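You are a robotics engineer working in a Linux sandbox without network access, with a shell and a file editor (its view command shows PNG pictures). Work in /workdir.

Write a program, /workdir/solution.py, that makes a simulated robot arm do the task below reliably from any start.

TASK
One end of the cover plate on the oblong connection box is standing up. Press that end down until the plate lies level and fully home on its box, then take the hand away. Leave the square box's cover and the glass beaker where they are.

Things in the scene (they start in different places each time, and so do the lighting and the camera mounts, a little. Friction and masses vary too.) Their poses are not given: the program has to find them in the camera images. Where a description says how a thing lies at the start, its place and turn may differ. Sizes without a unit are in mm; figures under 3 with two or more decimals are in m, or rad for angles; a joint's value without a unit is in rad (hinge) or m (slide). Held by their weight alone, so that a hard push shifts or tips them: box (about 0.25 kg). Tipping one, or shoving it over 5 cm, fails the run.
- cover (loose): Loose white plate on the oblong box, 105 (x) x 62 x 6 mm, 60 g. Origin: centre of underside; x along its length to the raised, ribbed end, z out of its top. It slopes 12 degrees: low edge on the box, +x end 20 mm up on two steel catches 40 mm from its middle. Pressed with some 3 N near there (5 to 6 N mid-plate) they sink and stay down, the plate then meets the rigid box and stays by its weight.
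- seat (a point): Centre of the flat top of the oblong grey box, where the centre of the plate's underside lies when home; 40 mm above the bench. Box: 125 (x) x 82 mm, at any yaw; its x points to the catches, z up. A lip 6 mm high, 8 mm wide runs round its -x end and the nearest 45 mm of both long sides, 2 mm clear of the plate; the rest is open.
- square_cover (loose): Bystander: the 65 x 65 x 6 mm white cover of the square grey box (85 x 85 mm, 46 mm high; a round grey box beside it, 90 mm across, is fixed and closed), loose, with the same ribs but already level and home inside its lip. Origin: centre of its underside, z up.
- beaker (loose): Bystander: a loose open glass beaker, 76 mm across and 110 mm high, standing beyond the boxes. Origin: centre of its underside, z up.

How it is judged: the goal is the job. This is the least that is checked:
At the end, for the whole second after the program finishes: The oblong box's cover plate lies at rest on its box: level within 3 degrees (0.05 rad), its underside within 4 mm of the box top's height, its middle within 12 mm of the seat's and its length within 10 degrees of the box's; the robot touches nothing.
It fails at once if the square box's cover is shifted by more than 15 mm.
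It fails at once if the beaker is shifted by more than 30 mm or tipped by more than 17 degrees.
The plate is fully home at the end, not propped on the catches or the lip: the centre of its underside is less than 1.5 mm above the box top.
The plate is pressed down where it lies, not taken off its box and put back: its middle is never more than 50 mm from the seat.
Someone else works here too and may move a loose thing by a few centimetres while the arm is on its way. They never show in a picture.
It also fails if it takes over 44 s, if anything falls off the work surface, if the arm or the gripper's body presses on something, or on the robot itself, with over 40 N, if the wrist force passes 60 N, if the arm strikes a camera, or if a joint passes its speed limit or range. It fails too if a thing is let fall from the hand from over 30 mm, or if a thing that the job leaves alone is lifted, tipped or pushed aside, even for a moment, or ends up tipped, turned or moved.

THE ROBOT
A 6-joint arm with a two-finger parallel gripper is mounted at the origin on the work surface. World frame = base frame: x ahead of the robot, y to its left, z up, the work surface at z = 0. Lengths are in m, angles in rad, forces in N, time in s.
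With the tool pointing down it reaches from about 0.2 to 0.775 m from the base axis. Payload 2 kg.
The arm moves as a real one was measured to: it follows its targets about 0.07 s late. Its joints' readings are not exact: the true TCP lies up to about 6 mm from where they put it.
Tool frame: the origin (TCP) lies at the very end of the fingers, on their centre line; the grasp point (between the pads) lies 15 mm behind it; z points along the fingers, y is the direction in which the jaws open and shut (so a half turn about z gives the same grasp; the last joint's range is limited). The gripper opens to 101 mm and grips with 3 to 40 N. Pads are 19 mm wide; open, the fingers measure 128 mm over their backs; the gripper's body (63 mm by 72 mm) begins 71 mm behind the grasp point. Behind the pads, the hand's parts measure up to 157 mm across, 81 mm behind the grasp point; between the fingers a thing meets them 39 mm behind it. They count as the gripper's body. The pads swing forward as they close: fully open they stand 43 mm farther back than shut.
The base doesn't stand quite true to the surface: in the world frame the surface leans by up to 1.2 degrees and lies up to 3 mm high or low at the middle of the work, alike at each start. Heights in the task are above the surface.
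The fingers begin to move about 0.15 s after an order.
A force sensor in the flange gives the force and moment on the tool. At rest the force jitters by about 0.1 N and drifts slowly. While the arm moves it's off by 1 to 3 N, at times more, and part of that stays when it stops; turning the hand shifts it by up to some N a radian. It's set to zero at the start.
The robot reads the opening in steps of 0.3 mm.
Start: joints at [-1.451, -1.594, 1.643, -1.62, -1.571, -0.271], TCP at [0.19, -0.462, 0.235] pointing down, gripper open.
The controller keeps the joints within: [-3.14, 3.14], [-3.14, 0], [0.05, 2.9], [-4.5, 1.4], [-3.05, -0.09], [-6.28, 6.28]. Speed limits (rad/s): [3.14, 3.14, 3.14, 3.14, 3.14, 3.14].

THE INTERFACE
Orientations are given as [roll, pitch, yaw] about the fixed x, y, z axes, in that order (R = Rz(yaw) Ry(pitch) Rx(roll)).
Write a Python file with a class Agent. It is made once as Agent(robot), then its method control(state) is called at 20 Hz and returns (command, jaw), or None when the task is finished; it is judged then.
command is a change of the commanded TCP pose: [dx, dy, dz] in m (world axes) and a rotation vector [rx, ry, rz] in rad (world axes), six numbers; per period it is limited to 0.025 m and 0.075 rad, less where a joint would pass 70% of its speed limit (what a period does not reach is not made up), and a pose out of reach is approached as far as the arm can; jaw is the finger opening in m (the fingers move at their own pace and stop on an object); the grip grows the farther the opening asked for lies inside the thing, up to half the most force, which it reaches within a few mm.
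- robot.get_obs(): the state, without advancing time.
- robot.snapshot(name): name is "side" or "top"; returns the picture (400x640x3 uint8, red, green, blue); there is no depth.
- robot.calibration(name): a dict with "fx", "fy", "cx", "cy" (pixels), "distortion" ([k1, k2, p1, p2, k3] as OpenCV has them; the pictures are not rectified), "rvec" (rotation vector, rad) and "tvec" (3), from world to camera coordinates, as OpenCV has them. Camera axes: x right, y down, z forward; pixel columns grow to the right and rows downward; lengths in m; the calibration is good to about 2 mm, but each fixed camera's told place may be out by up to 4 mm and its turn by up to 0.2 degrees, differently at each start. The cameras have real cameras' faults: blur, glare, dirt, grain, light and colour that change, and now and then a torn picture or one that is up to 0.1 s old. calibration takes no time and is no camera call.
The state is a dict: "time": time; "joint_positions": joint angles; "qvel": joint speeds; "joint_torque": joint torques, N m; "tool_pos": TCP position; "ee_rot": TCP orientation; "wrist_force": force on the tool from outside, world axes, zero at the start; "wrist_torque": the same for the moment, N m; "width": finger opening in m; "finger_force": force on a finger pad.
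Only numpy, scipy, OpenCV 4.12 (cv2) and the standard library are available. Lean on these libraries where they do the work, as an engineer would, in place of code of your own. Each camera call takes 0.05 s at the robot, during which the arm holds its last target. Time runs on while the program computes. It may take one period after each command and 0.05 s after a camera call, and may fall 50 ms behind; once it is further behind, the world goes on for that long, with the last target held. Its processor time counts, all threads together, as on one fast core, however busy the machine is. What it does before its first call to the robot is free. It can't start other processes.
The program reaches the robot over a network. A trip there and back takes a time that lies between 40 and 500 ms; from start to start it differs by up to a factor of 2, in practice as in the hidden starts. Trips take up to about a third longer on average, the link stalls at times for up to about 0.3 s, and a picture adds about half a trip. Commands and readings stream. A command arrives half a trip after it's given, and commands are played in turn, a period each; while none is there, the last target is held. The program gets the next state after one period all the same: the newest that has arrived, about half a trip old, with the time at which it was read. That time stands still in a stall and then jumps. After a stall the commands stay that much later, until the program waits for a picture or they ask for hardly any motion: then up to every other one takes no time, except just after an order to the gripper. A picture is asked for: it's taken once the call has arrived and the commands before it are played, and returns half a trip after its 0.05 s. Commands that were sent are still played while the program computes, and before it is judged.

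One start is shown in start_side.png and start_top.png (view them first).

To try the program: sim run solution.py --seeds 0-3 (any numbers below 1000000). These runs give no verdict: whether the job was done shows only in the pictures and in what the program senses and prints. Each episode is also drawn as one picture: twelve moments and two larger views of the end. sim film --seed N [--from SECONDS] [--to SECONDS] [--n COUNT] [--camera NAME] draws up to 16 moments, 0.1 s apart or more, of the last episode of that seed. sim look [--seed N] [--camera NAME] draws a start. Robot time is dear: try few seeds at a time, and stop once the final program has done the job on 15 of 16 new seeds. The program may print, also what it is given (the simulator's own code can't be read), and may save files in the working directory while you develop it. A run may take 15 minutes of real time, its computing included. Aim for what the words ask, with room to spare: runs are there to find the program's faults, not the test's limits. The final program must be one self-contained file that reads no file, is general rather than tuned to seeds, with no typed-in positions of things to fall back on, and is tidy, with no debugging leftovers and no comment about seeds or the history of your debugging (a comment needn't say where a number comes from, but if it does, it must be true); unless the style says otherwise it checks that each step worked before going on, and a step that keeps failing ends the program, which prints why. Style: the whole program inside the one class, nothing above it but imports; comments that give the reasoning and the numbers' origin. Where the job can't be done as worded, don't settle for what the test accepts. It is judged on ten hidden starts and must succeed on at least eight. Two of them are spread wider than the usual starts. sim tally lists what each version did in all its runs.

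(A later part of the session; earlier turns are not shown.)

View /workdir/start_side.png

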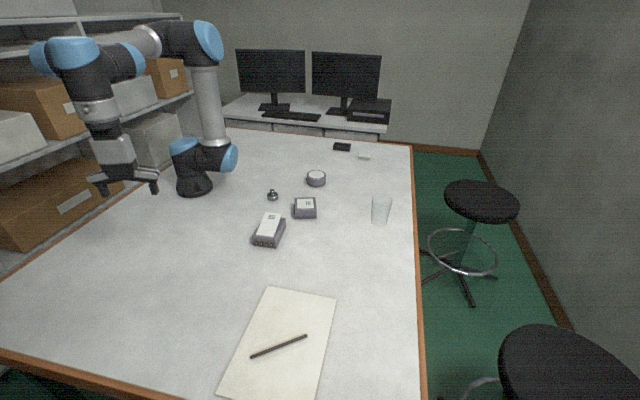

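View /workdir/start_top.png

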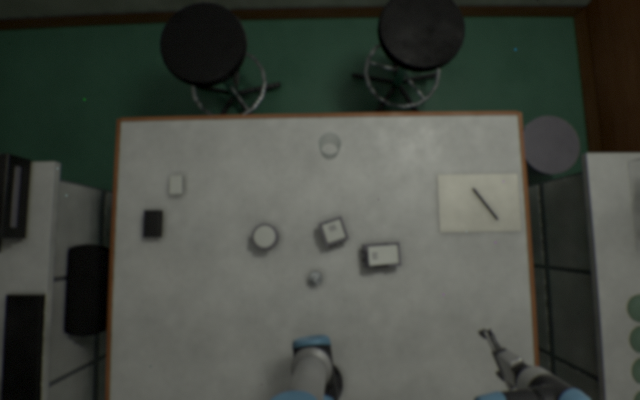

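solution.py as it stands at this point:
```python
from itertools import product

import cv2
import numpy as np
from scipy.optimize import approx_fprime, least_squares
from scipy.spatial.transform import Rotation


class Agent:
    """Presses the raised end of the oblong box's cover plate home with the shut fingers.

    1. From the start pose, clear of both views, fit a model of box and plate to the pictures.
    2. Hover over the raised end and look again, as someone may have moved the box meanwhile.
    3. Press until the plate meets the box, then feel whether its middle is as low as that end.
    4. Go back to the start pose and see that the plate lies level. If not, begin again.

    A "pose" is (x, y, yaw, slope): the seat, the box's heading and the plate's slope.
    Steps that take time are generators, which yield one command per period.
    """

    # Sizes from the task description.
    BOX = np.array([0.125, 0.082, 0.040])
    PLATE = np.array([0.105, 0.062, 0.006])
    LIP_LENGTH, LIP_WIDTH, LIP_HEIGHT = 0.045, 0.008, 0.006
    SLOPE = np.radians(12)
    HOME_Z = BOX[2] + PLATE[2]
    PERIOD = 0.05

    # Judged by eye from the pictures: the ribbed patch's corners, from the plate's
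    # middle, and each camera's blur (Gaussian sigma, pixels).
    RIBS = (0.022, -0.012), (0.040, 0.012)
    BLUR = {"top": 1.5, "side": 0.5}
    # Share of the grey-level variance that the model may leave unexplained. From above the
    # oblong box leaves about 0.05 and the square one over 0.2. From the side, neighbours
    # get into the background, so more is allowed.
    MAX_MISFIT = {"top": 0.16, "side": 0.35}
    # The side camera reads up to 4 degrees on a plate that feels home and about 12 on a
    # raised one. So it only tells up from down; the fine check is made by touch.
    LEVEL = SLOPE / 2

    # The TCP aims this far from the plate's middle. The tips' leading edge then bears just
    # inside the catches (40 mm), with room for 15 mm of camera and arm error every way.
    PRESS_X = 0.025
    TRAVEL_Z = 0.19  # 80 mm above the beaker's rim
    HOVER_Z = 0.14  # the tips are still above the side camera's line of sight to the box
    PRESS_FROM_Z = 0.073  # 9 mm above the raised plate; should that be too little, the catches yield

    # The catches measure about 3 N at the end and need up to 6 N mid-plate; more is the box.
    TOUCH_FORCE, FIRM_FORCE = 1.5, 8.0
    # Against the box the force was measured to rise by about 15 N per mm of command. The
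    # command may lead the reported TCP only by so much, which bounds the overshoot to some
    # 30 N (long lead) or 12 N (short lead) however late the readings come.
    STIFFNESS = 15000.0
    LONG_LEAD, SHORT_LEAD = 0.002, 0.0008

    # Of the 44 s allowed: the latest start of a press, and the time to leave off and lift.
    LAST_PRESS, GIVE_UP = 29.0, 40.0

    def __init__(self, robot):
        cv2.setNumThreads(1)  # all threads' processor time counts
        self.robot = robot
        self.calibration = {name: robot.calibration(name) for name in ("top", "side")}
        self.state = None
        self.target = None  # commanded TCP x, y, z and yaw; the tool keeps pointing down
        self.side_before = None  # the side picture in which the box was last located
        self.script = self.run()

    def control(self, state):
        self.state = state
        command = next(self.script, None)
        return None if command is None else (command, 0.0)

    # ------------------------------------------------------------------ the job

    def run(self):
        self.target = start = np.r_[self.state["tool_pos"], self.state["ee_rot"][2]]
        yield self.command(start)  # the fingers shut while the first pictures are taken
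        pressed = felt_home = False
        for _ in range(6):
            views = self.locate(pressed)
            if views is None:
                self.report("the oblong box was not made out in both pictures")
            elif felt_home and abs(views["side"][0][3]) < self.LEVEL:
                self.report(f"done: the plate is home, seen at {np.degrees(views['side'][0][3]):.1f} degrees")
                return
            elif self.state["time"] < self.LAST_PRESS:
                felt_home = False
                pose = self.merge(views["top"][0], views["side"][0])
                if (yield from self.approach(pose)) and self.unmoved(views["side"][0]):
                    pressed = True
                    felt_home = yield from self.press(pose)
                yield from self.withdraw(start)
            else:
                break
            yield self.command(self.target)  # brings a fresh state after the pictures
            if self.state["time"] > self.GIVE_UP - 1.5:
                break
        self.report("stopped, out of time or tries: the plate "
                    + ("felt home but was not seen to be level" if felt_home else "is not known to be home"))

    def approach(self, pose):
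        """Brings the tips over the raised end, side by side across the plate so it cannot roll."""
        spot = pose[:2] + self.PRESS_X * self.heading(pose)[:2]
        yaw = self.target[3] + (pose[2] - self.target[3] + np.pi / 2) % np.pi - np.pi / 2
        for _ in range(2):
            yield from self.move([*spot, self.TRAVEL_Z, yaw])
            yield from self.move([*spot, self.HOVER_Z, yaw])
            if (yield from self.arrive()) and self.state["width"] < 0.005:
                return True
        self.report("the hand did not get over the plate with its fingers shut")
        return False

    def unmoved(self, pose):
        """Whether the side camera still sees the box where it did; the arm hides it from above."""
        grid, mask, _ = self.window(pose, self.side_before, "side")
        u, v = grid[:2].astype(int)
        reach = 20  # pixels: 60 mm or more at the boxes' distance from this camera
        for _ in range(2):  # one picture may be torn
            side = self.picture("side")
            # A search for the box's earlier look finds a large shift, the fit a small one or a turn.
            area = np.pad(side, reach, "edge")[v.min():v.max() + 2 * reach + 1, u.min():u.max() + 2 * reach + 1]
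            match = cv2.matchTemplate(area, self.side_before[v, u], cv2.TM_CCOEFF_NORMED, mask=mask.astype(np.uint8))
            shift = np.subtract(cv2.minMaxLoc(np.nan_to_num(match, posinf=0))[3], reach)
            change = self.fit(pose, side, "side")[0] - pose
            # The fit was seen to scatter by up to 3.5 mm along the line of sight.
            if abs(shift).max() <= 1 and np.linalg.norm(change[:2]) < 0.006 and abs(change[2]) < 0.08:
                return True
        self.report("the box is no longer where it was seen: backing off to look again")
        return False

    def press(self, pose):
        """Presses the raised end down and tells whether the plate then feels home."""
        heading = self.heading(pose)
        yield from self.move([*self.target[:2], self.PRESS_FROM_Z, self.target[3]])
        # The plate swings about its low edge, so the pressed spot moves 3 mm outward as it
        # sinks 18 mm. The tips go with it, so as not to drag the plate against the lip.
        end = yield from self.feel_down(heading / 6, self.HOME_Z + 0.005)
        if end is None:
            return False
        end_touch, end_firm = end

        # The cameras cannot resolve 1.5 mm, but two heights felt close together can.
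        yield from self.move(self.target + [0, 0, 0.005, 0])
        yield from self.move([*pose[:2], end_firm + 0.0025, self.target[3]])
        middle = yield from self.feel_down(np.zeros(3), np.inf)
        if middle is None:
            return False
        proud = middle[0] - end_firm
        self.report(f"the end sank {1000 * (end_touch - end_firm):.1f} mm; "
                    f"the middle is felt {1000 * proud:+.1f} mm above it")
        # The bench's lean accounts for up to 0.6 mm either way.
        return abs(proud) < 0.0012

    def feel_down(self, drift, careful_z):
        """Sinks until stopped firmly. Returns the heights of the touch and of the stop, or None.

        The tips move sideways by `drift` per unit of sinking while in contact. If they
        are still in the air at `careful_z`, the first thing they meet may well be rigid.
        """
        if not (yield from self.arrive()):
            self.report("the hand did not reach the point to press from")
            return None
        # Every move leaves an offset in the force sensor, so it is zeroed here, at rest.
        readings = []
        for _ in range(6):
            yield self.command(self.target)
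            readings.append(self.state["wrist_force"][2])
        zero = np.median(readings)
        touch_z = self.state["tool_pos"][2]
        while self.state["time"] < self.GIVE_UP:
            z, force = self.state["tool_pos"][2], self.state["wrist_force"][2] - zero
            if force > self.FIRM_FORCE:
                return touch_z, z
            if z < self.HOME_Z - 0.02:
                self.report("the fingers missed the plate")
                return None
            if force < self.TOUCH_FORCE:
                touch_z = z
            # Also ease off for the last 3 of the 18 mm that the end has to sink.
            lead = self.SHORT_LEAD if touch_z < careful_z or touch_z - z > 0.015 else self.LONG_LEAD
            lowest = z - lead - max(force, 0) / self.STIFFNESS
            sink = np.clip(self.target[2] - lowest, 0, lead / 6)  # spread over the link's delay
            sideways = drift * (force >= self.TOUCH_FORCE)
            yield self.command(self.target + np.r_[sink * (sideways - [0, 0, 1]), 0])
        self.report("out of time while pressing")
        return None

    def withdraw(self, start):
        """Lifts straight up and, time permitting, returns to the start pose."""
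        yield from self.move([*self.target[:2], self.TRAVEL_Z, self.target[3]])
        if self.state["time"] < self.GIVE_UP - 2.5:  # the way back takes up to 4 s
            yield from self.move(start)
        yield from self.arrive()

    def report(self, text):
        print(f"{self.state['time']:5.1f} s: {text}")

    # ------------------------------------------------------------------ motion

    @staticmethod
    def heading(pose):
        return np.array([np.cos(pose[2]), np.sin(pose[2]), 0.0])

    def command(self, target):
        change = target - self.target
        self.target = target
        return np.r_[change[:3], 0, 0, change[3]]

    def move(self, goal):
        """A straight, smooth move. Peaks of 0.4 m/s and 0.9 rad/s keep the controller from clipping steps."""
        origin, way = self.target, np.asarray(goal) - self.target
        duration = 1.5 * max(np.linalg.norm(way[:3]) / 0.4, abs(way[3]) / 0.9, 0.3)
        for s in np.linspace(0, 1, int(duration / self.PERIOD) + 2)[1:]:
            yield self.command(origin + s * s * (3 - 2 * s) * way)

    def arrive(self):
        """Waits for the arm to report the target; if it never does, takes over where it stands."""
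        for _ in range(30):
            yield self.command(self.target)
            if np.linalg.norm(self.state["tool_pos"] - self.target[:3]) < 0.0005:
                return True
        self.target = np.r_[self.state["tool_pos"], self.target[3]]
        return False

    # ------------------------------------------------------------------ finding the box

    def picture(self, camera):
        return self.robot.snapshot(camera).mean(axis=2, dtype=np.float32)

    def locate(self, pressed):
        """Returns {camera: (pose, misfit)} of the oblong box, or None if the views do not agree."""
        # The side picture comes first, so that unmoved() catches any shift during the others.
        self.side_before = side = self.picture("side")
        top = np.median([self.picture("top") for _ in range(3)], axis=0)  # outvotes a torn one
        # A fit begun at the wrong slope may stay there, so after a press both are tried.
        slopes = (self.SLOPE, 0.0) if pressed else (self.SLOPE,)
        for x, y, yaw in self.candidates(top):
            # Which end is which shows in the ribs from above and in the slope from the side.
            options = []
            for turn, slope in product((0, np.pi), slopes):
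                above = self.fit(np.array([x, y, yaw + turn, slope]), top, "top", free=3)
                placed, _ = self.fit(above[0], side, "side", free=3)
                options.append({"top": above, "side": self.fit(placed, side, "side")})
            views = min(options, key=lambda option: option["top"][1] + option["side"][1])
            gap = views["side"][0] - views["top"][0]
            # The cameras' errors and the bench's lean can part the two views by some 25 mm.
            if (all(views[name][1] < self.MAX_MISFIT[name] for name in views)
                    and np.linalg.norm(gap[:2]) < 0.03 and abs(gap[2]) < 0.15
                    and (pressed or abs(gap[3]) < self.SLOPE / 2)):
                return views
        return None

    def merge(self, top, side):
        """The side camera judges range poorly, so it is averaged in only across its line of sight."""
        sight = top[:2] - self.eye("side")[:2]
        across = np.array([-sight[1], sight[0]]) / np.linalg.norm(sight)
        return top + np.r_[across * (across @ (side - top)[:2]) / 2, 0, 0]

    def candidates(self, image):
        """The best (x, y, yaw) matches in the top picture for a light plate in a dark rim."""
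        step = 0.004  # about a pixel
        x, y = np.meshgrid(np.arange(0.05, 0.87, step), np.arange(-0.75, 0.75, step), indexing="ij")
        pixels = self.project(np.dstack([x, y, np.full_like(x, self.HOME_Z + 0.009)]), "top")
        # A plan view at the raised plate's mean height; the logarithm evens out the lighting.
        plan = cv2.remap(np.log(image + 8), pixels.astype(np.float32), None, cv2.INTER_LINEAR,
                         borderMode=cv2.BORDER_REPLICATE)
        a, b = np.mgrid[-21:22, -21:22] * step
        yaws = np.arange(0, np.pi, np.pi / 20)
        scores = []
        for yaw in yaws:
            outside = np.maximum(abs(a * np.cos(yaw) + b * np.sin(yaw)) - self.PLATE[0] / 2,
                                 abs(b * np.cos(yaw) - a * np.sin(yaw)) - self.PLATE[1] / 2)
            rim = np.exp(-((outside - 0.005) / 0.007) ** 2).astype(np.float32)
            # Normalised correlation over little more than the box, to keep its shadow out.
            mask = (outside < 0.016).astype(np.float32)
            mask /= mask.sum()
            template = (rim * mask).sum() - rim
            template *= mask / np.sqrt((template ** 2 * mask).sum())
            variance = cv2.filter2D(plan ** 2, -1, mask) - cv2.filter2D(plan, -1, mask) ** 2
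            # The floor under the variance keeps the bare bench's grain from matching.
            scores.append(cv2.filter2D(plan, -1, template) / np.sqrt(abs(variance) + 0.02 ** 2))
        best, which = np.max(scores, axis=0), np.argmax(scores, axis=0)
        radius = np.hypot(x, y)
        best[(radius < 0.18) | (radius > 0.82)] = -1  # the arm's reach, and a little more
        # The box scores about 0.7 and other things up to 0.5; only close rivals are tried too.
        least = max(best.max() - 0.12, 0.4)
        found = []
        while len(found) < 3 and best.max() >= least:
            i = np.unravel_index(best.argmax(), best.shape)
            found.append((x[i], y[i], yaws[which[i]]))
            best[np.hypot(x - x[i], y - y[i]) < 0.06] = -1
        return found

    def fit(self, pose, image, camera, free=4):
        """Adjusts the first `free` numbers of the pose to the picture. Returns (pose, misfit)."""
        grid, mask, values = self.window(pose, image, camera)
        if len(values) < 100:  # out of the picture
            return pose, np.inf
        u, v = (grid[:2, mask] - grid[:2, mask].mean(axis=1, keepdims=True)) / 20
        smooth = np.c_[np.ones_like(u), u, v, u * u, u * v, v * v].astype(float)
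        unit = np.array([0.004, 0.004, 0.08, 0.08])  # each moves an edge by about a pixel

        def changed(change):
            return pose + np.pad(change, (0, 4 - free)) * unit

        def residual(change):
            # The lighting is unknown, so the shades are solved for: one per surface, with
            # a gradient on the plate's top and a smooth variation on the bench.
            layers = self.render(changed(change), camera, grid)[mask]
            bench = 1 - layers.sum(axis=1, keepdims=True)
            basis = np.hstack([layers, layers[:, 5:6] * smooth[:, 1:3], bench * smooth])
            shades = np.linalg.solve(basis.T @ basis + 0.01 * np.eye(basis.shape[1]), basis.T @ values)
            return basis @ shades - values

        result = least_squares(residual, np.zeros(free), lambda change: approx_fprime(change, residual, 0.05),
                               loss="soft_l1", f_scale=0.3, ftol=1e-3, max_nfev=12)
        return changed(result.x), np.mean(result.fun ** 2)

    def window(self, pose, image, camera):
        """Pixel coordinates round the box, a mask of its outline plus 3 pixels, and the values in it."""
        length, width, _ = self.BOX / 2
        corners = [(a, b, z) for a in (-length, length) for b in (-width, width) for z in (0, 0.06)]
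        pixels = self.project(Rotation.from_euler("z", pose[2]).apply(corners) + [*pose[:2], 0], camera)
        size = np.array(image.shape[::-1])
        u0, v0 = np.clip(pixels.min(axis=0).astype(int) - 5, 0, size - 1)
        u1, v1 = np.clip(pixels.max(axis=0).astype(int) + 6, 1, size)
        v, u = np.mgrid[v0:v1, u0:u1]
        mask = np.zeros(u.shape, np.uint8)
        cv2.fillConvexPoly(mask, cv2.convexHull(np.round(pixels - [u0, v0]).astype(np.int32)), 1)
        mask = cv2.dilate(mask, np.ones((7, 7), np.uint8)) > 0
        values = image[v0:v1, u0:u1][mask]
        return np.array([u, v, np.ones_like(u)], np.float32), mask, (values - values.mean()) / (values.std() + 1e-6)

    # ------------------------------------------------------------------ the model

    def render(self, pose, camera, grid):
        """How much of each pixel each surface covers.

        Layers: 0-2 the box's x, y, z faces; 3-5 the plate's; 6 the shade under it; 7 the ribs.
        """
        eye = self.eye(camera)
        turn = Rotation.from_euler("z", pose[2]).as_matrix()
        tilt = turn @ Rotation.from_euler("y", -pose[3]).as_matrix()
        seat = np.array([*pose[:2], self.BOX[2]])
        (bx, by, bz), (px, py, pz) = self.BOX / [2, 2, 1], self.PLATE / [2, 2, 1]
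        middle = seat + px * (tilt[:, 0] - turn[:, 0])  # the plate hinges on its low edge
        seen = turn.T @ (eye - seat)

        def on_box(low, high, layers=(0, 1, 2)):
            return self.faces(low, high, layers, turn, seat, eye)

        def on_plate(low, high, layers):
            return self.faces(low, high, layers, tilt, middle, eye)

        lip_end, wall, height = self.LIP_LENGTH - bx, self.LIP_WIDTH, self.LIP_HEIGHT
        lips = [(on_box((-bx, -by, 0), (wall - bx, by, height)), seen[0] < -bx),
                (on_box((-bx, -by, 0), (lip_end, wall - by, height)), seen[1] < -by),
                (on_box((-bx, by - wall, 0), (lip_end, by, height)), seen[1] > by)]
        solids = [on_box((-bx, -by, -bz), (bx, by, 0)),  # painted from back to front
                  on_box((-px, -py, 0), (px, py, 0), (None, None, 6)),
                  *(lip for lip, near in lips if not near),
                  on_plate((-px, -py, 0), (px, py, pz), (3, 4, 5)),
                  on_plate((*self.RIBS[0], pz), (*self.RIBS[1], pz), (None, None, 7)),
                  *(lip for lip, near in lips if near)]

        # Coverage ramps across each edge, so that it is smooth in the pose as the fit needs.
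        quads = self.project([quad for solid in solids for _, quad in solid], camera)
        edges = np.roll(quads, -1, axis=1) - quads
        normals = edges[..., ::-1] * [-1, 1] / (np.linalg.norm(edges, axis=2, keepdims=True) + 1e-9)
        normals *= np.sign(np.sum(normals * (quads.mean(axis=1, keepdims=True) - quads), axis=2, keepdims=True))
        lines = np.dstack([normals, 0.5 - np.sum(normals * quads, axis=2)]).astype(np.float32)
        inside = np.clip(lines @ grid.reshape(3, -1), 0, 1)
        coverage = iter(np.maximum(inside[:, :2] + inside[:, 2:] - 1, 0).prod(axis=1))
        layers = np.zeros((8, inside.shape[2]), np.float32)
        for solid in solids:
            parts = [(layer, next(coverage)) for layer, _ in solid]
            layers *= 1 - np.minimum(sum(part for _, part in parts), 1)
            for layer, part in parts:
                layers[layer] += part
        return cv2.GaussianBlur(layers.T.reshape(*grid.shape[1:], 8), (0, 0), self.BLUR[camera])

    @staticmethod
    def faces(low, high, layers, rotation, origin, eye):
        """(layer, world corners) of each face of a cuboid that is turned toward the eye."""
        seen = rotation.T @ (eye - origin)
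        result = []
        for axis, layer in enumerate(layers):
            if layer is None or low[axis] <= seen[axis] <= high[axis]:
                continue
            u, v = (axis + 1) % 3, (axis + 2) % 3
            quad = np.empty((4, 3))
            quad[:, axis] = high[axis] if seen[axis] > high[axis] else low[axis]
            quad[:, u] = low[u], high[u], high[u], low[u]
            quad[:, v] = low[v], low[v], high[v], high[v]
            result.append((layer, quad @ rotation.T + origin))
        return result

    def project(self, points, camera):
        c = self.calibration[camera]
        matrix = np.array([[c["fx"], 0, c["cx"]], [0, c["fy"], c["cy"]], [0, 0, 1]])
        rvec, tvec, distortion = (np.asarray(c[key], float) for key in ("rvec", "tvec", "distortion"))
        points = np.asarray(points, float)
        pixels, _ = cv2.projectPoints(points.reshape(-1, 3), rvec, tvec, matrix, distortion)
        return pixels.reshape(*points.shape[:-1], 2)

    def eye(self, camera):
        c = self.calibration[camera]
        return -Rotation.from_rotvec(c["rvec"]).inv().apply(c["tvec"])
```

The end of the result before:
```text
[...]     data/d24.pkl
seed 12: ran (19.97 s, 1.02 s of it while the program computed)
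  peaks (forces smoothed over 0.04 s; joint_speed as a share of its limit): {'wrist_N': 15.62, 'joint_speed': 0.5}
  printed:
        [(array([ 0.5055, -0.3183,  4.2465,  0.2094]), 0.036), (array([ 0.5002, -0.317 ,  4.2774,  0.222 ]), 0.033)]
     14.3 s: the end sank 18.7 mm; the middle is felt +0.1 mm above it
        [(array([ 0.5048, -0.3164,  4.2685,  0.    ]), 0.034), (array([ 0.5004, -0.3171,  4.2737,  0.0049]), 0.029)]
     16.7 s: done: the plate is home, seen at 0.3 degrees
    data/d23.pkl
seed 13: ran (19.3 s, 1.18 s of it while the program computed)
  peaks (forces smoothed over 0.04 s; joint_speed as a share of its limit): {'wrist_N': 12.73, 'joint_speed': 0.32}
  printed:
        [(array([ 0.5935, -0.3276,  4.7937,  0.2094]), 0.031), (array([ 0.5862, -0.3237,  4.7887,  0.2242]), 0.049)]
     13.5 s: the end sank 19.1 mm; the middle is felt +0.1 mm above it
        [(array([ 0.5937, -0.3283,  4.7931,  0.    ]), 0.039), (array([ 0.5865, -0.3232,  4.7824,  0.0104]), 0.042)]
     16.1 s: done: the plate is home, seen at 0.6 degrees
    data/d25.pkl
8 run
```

```bash
cd /workdir; python3 - <<'E'
import pickle,glob,numpy as np,cv2
np.set_printoptions(precision=1,suppress=True,linewidth=200)
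L=np.array(pickle.load(open('data/d18.pkl','rb'))['log']);L[:,1:7]*=1000
k=np.where(L[:,6]<74)[0]
print(L[k[::4]][:,[0,6,7,8,9]].T)
T=[]
for f in sorted(glob.glob('data/d*')):
    t=[p[2] for p in pickle.load(open(f,'rb'))['pics'] if p[0]=='top']
    a,b=[np.median(x,0).mean(2)[100:330,170:480] for x in(t[:3],t[-3:])]
    a,b=[np.clip(x/cv2.GaussianBlur(x,(0,0),20)*150,0,255) for x in(a,b)]
    T.append(cv2.resize(np.dstack([a,b,b]).astype('u1'),None,fx=1.5,fy=1.5))
cv2.imwrite('t.png',np.vstack([np.hstack(T[i:i+4]) for i in range(0,12,4)]))
E
```

View /workdir/t.png

```text
[[ 4.7  4.9  5.1  5.3  5.5  5.7  5.9  6.1  6.3  6.5  6.7  6.9  7.1  7.3  7.5  7.7  7.9  8.1  8.3  8.5  8.7  8.9  9.1  9.3  9.5  9.7  9.9 10.1 10.3 10.5 10.7 10.9 11.1 11.3 11.4 11.7 11.9 12.1 12.3
  12.5 12.7]
 [73.1 73.  73.  72.4 71.  69.7 68.3 67.  65.8 64.6 63.3 62.  60.7 59.3 58.  56.6 55.3 53.9 52.6 51.4 50.  48.6 47.4 46.6 46.6 47.6 49.7 49.4 49.3 49.2 49.2 49.  48.5 48.  47.7 47.3 46.9 46.6 46.5
  46.4 70.8]
 [ 0.2  0.2  0.4  0.1  0.3  0.5  0.6  0.3 -0.4 -0.5  0.4  0.4 -0.1  0.3  0.4  0.5  0.4  0.7  0.5  0.7  0.3  0.7  0.6 -1.6 -1.9  0.1  0.4 -0.   0.6  0.3  0.5  0.3  0.6  0.8  0.9  1.4  1.   0.4 -0.2
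  -1.8  0.8]
 [-1.1 -1.3 -1.4 -1.7 -1.4 -1.7 -1.2 -1.6 -1.3 -1.3 -1.2 -1.  -1.  -0.6  0.  -0.2 -0.2 -0.5 -1.2 -1.1 -1.4 -1.3 -0.2  1.2  1.5 -1.6 -2.3 -2.  -1.  -2.1 -2.  -2.  -1.6 -1.9 -2.1 -2.5 -2.1 -1.8 -1.1
  -0.3 -0.3]
 [-0.8  0.9  0.9  0.8  0.2  0.4  0.6  0.6  3.2  3.9  4.1  3.6  3.4  3.6  3.4  3.6  3.7  3.2  2.5  2.7  2.8  2.6  2.7 10.5 13.9  0.4  0.2 -0.7  0.1  0.1  0.   0.2 -0.1  0.   0.   0.1  0.   3.3  7.2
  11.3 -2.2]]
```

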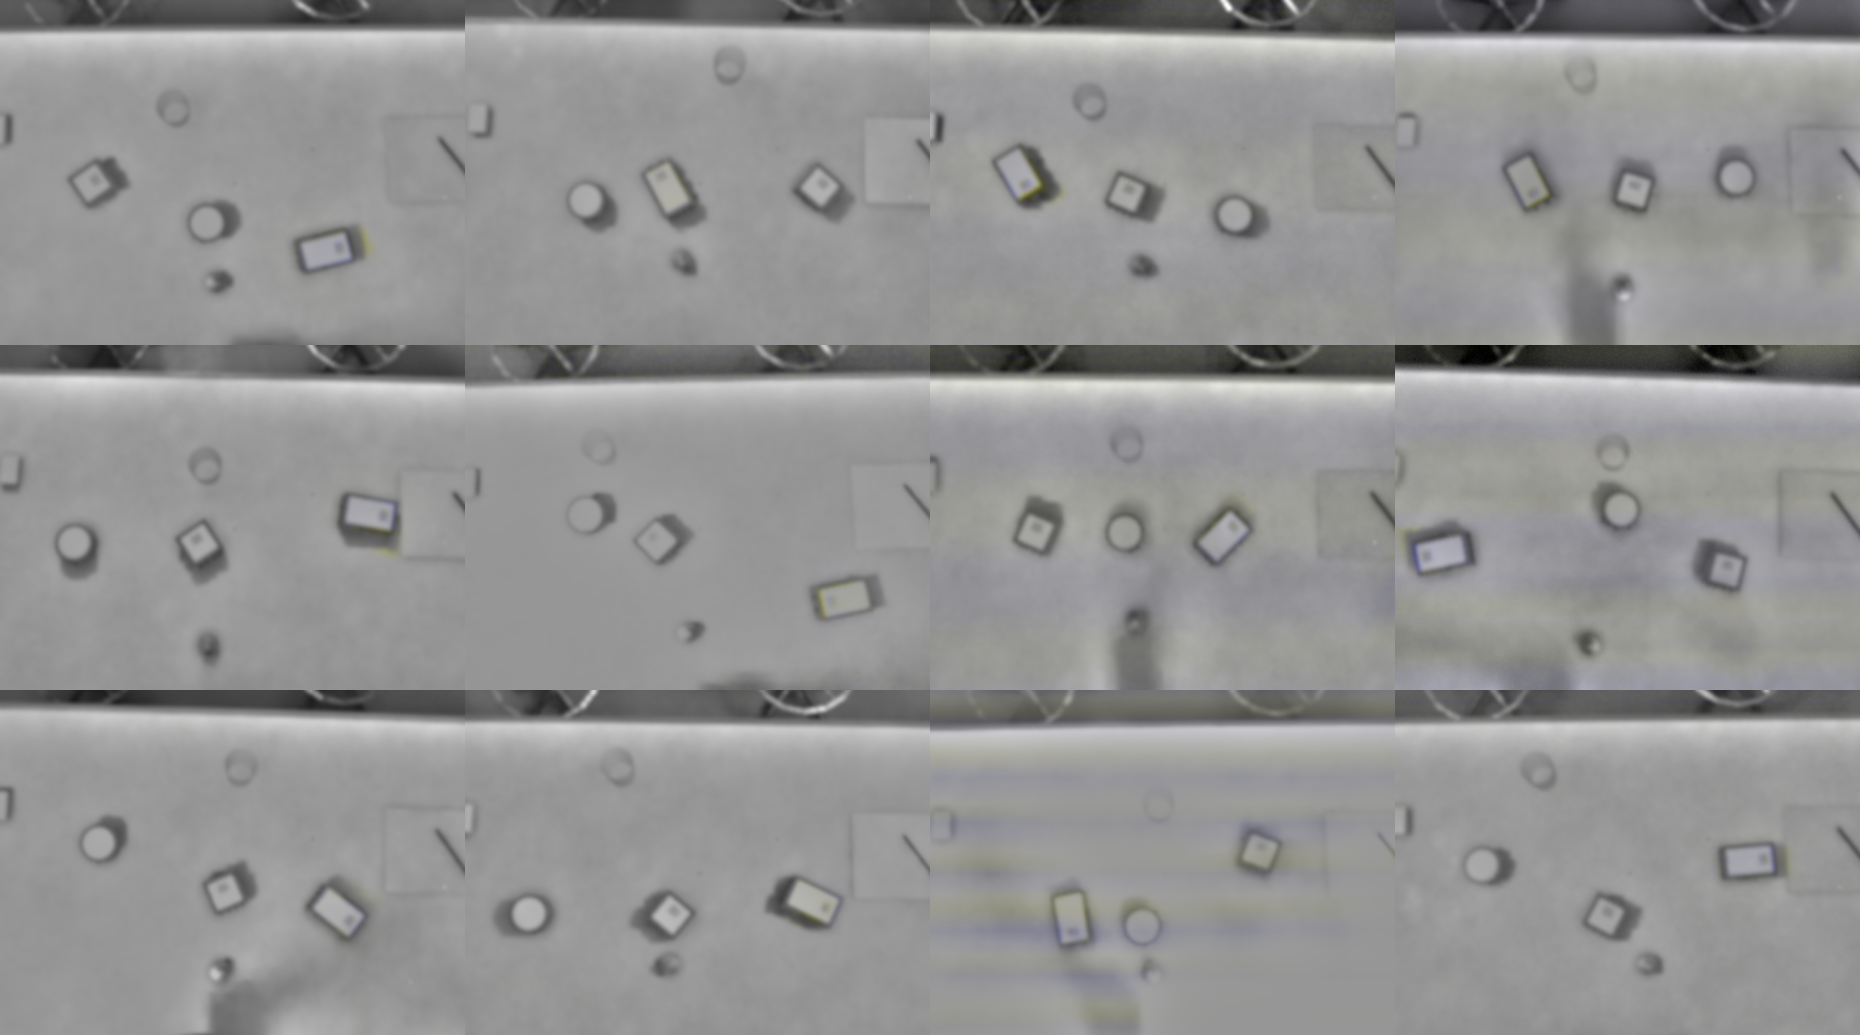

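```bash
cd /workdir; python3 - <<'E'
s=open('solution.py').read()
def rep(a,b):
    global s
    assert s.count(a)==1,a
    s=s.replace(a,b)
rep('''            if force < self.TOUCH_FORCE:
                touch_z = z
''','''            # Once 3 mm have gone by under load, a dip in the force is only noise.
            if force < self.TOUCH_FORCE and touch_z - z < 0.003:
                touch_z = z
''')
rep("drift * (force >= self.TOUCH_FORCE)","drift * (z < touch_z)")
open('solution.py','w').write(s)
E
cat > inj_tail.py <<'E'

Dev=Agent
class Agent(Dev):
    n=0
    def locate(s,p):
        v=super().locate(p); s.n+=1
        if s.n==1 and MODE==0:
            o=np.array([.02,.022,0,0]);q=v['side'][0]
            sh=np.diff(s.project([[*q[:2],.04],[*(q+o)[:2],.04]],'side'),axis=0)[0]
            s.side_before=cv2.warpAffine(s.side_before,np.c_[np.eye(2),sh],(640,400))
            v={k:(a+o,b) for k,(a,b) in v.items()}
        return v
    def merge(s,t,sd):
        p=super().merge(t,sd);h=s.heading(p)
        if s.n==1 and MODE==1: p[:2]+=.03*np.array([-h[1],h[0]])
        if s.n==1 and MODE==2: p[:2]-=.035*h[:2]
        return p
E
for m in 0 1 2; do (cat solution.py dev_tail.py; echo "MODE=$m"; cat inj_tail.py) > inj.py; sim run inj.py --seeds $((m==0?4:m+13)) ; done
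```

```text
seed 4: ran (34.62 s, 1.29 s of it while the program computed)
  peaks (forces smoothed over 0.04 s; joint_speed as a share of its limit): {'wrist_N': 16.49, 'joint_speed': 0.57}
  printed:
        [(array([0.5757, 0.2017, 3.6551, 0.2094]), 0.024), (array([0.5749, 0.1997, 3.6607, 0.2036]), 0.039)]
      5.6 s: the box is no longer where it was seen: backing off to look again
        [(array([0.5757, 0.2017, 3.6555, 0.2094]), 0.022), (array([0.5752, 0.1991, 3.6605, 0.2094]), 0.042)]
     27.2 s: the end sank 18.8 mm; the middle is felt +0.2 mm above it
        [(array([0.5763, 0.2026, 3.6521, 0.    ]), 0.024), (array([0.5749, 0.1993, 3.6686, 0.0395]), 0.041)]
     31.1 s: done: the plate is home, seen at 2.3 degrees
    data/d26.pkl
seed 4 drawn, picture: /workdir/pics/film_27_4.png
1 run
seed 14: ran (20.62 s, 0.97 s of it while the program computed)
  peaks (forces smoothed over 0.04 s; joint_speed as a share of its limit): {'wrist_N': 14.88, 'joint_speed': 0.28}
  printed:
        [(array([ 0.6467, -0.0291,  2.2674,  0.2094]), 0.033), (array([ 0.6454, -0.0356,  2.2892,  0.2507]), 0.071)]
     14.3 s: the end sank 19.2 mm; the middle is felt +0.5 mm above it
        [(array([ 0.6445, -0.0288,  2.2847,  0.2094]), 0.054), (array([ 0.6457, -0.035 ,  2.2808,  0.0518]), 0.068)]
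     17.5 s: done: the plate is home, seen at 3.0 degrees
    data/d27.pkl
seed 14 drawn, picture: /workdir/pics/film_28_14.png
1 run
seed 15: ran (22.75 s, 0.83 s of it while the program computed)
  peaks (forces smoothed over 0.04 s; joint_speed as a share of its limit): {'wrist_N': 28.78, 'joint_speed': 0.37}
  printed:
        [(array([0.4905, 0.2698, 3.4363, 0.2094]), 0.04), (array([0.4925, 0.2632, 3.4531, 0.2436]), 0.06)]
     15.7 s: the end sank 11.1 mm; the middle is felt +0.4 mm above it
        [(array([0.4915, 0.2667, 3.4671, 0.2094]), 0.055), (array([0.4932, 0.263 , 3.4565, 0.0476]), 0.076)]
     19.7 s: done: the plate is home, seen at 2.7 degrees
    data/d28.pkl
seed 15 drawn, picture: /workdir/pics/film_29_15.png
1 run
```

```bash
cd /workdir; sim run solution.py --seeds 100-107 | grep -v printed; sim run solution.py --seeds 108-115 | grep -v printed
```

```text
seed 100: ran (19.68 s, 1.01 s of it while the program computed)
  peaks (forces smoothed over 0.04 s; joint_speed as a share of its limit): {'wrist_N': 14.7, 'joint_speed': 0.32}
     13.6 s: the end sank 19.0 mm; the middle is felt +0.2 mm above it
     16.8 s: done: the plate is home, seen at 0.6 degrees
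seed 101: ran (21.33 s, 0.94 s of it while the program computed)
  peaks (forces smoothed over 0.04 s; joint_speed as a share of its limit): {'wrist_N': 13.56, 'joint_speed': 0.45}
     15.0 s: the end sank 19.0 mm; the middle is felt +0.3 mm above it
     18.1 s: done: the plate is home, seen at 0.4 degrees
seed 102: ran (18.92 s, 0.87 s of it while the program computed)
  peaks (forces smoothed over 0.04 s; joint_speed as a share of its limit): {'wrist_N': 15.34, 'joint_speed': 0.31}
     13.3 s: the end sank 18.6 mm; the middle is felt -0.0 mm above it
     16.0 s: done: the plate is home, seen at -0.3 degrees
seed 103: ran (20.42 s, 1.06 s of it while the program computed)
  peaks (forces smoothed over 0.04 s; joint_speed as a share of its limit): {'wrist_N': 13.8, 'joint_speed': 0.29}
     14.7 s: the end sank 19.9 mm; the middle is felt +0.6 mm above it
     17.1 s: done: the plate is home, seen at 0.9 degrees
seed 104: ran (22.16 s, 0.86 s of it while the program computed)
  peaks (forces smoothed over 0.04 s; joint_speed as a share of its limit): {'wrist_N': 14.75, 'joint_speed': 0.53}
     15.2 s: the end sank 18.8 mm; the middle is felt +0.2 mm above it
     19.3 s: done: the plate is home, seen at 1.3 degrees
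seed 105: ran (22.29 s, 0.97 s of it while the program computed)
  peaks (forces smoothed over 0.04 s; joint_speed as a share of its limit): {'wrist_N': 18.12, 'joint_speed': 0.3}
     15.9 s: the end sank 19.6 mm; the middle is felt +0.1 mm above it
     19.0 s: done: the plate is home, seen at 0.9 degrees
seed 106: ran (19.19 s, 0.87 s of it while the program computed)
  peaks (forces smoothed over 0.04 s; joint_speed as a share of its limit): {'wrist_N': 15.35, 'joint_speed': 0.33}
     13.7 s: the end sank 19.5 mm; the middle is felt +0.1 mm above it
     16.2 s: done: the plate is home, seen at 1.1 degrees
seed 107: ran (17.73 s, 0.83 s of it while the program computed)
  peaks (forces smoothed over 0.04 s; joint_speed as a share of its limit): {'wrist_N': 16.45, 'joint_speed': 0.43}
     12.6 s: the end sank 17.9 mm; the middle is felt +0.4 mm above it
     14.9 s: done: the plate is home, seen at 0.5 degrees
seed 100 drawn, picture: /workdir/pics/film_37_100.png
seed 101 drawn, picture: /workdir/pics/film_37_101.png
seed 102 drawn, picture: /workdir/pics/film_37_102.png
seed 103 drawn, picture: /workdir/pics/film_37_103.png
seed 104 drawn, picture: /workdir/pics/film_37_104.png
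seed 105 drawn, picture: /workdir/pics/film_37_105.png
seed 106 drawn, picture: /workdir/pics/film_37_106.png
seed 107 drawn, picture: /workdir/pics/film_37_107.png
8 run
seed 108: ran (17.43 s, 0.96 s of it while the program computed)
  peaks (forces smoothed over 0.04 s; joint_speed as a share of its limit): {'wrist_N': 16.64, 'joint_speed': 0.29}
     12.6 s: the end sank 19.6 mm; the middle is felt +0.0 mm above it
     14.6 s: done: the plate is home, seen at 0.9 degrees
seed 109: ran (20.66 s, 1.17 s of it while the program computed)
  peaks (forces smoothed over 0.04 s; joint_speed as a share of its limit): {'wrist_N': 13.51, 'joint_speed': 0.3}
     14.8 s: the end sank 20.5 mm; the middle is felt -0.0 mm above it
     17.2 s: done: the plate is home, seen at -0.1 degrees
seed 110: ran (19.34 s, 1.01 s of it while the program computed)
  peaks (forces smoothed over 0.04 s; joint_speed as a share of its limit): {'wrist_N': 13.08, 'joint_speed': 0.29}
     13.5 s: the end sank 18.3 mm; the middle is felt +0.1 mm above it
     16.3 s: done: the plate is home, seen at 0.7 degrees
seed 111: ran (20.98 s, 0.96 s of it while the program computed)
  peaks (forces smoothed over 0.04 s; joint_speed as a share of its limit): {'wrist_N': 16.95, 'joint_speed': 0.42}
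     15.1 s: the end sank 18.5 mm; the middle is felt +0.3 mm above it
     17.6 s: done: the plate is home, seen at -0.0 degrees
seed 112: ran (23.07 s, 0.93 s of it while the program computed)
  peaks (forces smoothed over 0.04 s; joint_speed as a share of its limit): {'wrist_N': 16.09, 'joint_speed': 0.48}
     15.8 s: the end sank 18.4 mm; the middle is felt +0.3 mm above it
     20.1 s: done: the plate is home, seen at 0.4 degrees
seed 113: ran (23.96 s, 0.93 s of it while the program computed)
  peaks (forces smoothed over 0.04 s; joint_speed as a share of its limit): {'wrist_N': 13.47, 'joint_speed': 0.5}
     16.9 s: the end sank 19.7 mm; the middle is felt +0.3 mm above it
     20.6 s: done: the plate is home, seen at 0.7 degrees
seed 114: ran (19.04 s, 1.07 s of it while the program computed)
  peaks (forces smoothed over 0.04 s; joint_speed as a share of its limit): {'wrist_N': 13.75, 'joint_speed': 0.45}
     13.2 s: the end sank 18.1 mm; the middle is felt +0.4 mm above it
     16.0 s: done: the plate is home, seen at 1.1 degrees
seed 115: ran (19.74 s, 0.78 s of it while the program computed)
  peaks (forces smoothed over 0.04 s; joint_speed as a share of its limit): {'wrist_N': 18.69, 'joint_speed': 0.33}
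     13.8 s: the end sank 19.0 mm; the middle is felt +0.5 mm above it
     16.8 s: done: the plate is home, seen at 1.2 degrees
seed 108 drawn, picture: /workdir/pics/film_45_108.png
seed 109 drawn, picture: /workdir/pics/film_45_109.png
seed 110 drawn, picture: /workdir/pics/film_45_110.png
seed 111 drawn, picture: /workdir/pics/film_45_111.png
seed 112 drawn, picture: /workdir/pics/film_45_112.png
seed 113 drawn, picture: /workdir/pics/film_45_113.png
seed 114 drawn, picture: /workdir/pics/film_45_114.png
seed 115 drawn, picture: /workdir/pics/film_45_115.png
8 run
```

```bash
cd /workdir; python3 - <<'E'
import cv2,glob,numpy as np
T=[cv2.resize(cv2.imread(glob.glob(f'pics/film_*_{s}.png')[0])[820:1000,770:1010],None,fx=2,fy=2,interpolation=cv2.INTER_CUBIC) for s in range(100,116)]
cv2.imwrite('t.png',np.vstack([np.hstack(T[i:i+4]) for i in range(0,16,4)]))
E
sim tally; sed -n 1,60p solution.py
```

View /workdir/t.png

```text
version 1, grab.py: 2 runs, on seeds 0-1; peak wrist force 0 N, highest fall 0 mm, largest shift of a thing to be left alone 0 mm
version 2, grab.py: 10 runs, on seeds 2-11; peak wrist force 0 N, highest fall 0 mm, largest shift of a thing to be left alone 0 mm
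version 3, exp.py: 2 runs, on seeds 0-1; peak wrist force 19 N, highest fall 0 mm, largest shift of a thing to be left alone 0 mm
version 4, dev.py: 4 runs, on seeds 2-5; peak wrist force 15 N, highest fall 0 mm, largest shift of a thing to be left alone 0 mm
version 5, dev.py: 8 runs, on seeds 6-13; peak wrist force 20 N, highest fall 0 mm, largest shift of a thing to be left alone 0 mm
version 6, inj.py: 1 runs, on seeds 4; peak wrist force 16 N, highest fall 0 mm, largest shift of a thing to be left alone 0 mm
version 7, inj.py: 1 runs, on seeds 14; peak wrist force 15 N, highest fall 0 mm, largest shift of a thing to be left alone 0 mm
version 8, inj.py: 1 runs, on seeds 15; peak wrist force 29 N, highest fall 0 mm, largest shift of a thing to be left alone 0 mm
version 9, solution.py as it stands: 16 runs, on seeds 100-115; peak wrist force 19 N, highest fall 0 mm, largest shift of a thing to be left alone 0 mm
from itertools import product

import cv2
import numpy as np
from scipy.optimize import approx_fprime, least_squares
from scipy.spatial.transform import Rotation


class Agent:
    """Presses the raised end of the oblong box's cover plate home with the shut fingers.

    1. From the start pose, clear of both views, fit a model of box and plate to the pictures.
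    2. Hover over the raised end and look again, as someone may have moved the box meanwhile.
    3. Press until the plate meets the box, then feel whether its middle is as low as that end.
    4. Go back to the start pose and see that the plate lies level. If not, begin again.

    A "pose" is (x, y, yaw, slope): the seat, the box's heading and the plate's slope.
    Steps that take time are generators, which yield one command per period.
    """

    # Sizes from the task description.
    BOX = np.array([0.125, 0.082, 0.040])
    PLATE = np.array([0.105, 0.062, 0.006])
    LIP_LENGTH, LIP_WIDTH, LIP_HEIGHT = 0.045, 0.008, 0.006
    SLOPE = np.radians(12)
    HOME_Z = BOX[2] + PLATE[2]
    PERIOD = 0.05

    # Judged by eye from the pictures: the ribbed patch's corners, from the plate's
    # middle, and each camera's blur (Gaussian sigma, pixels).
    RIBS = (0.022, -0.012), (0.040, 0.012)
    BLUR = {"top": 1.5, "side": 0.5}
    # Share of the grey-level variance that the model may leave unexplained. From above the
    # oblong box leaves about 0.05 and the square one over 0.2. From the side, neighbours
    # get into the background, so more is allowed.
    MAX_MISFIT = {"top": 0.16, "side": 0.35}
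    # The side camera reads up to 4 degrees on a plate that feels home and about 12 on a
    # raised one. So it only tells up from down; the fine check is made by touch.
    LEVEL = SLOPE / 2

    # The TCP aims this far from the plate's middle. The tips' leading edge then bears just
    # inside the catches (40 mm), with room for 15 mm of camera and arm error every way.
    PRESS_X = 0.025
    TRAVEL_Z = 0.19  # 80 mm above the beaker's rim
    HOVER_Z = 0.14  # the tips are still above the side camera's line of sight to the box
    PRESS_FROM_Z = 0.073  # 9 mm above the raised plate; should that be too little, the catches yield

    # The catches measure about 3 N at the end and need up to 6 N mid-plate; more is the box.
    TOUCH_FORCE, FIRM_FORCE = 1.5, 8.0
    # Against the box the force was measured to rise by about 15 N per mm of command. The
    # command may lead the reported TCP only by so much, which bounds the overshoot to some
    # 30 N (long lead) or 12 N (short lead) however late the readings come.
    STIFFNESS = 15000.0
    LONG_LEAD, SHORT_LEAD = 0.002, 0.0008

    # Of the 44 s allowed: the latest start of a press, and the time to leave off and lift.
    LAST_PRESS, GIVE_UP = 29.0, 40.0

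    def __init__(self, robot):
        cv2.setNumThreads(1)  # all threads' processor time counts
```

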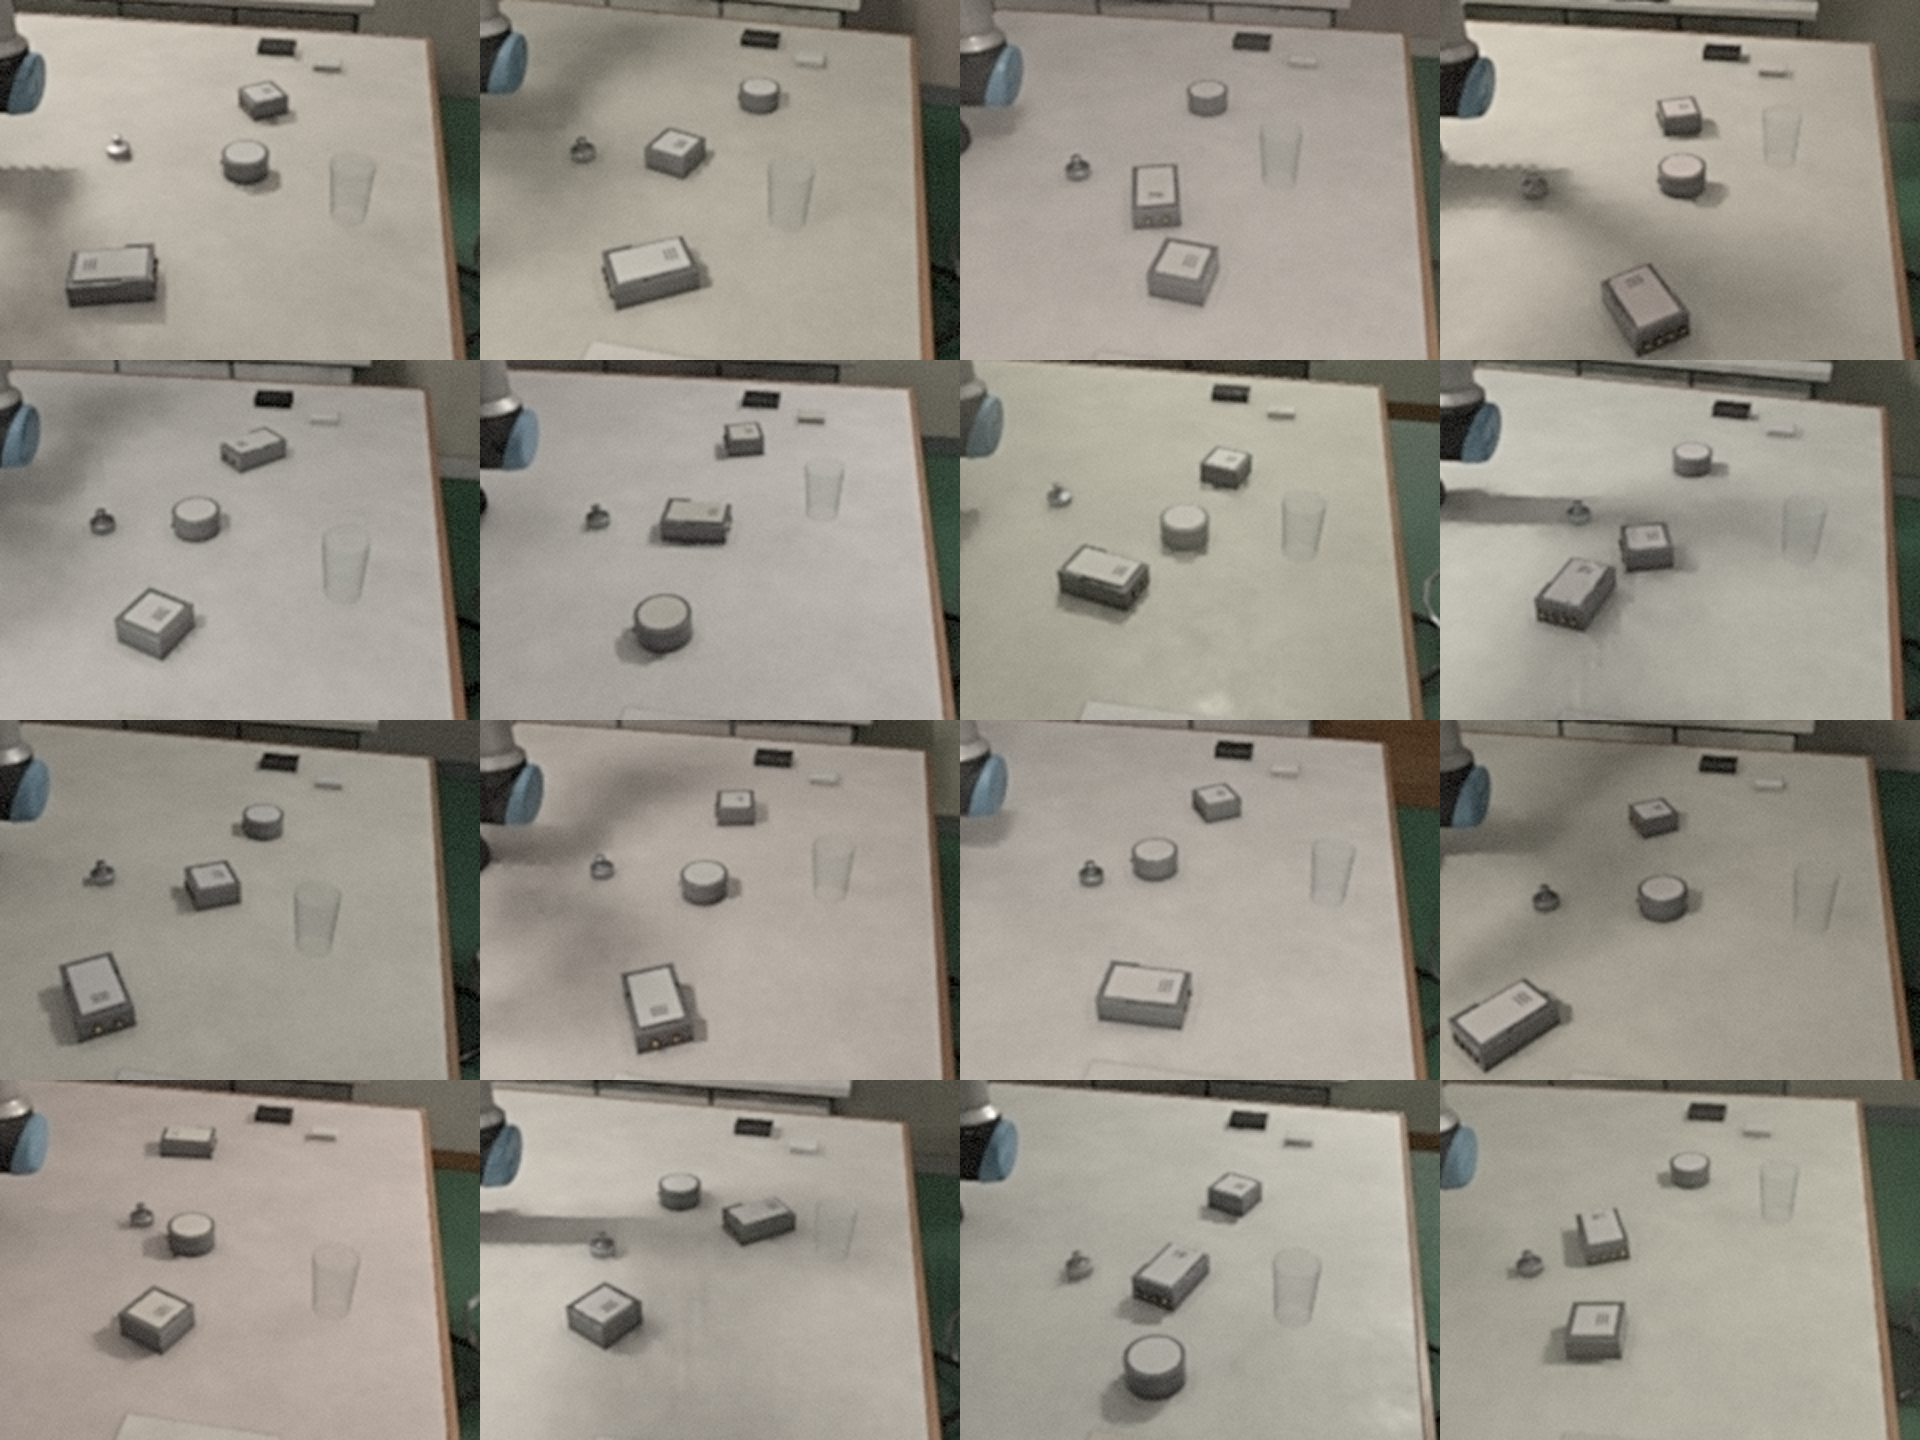

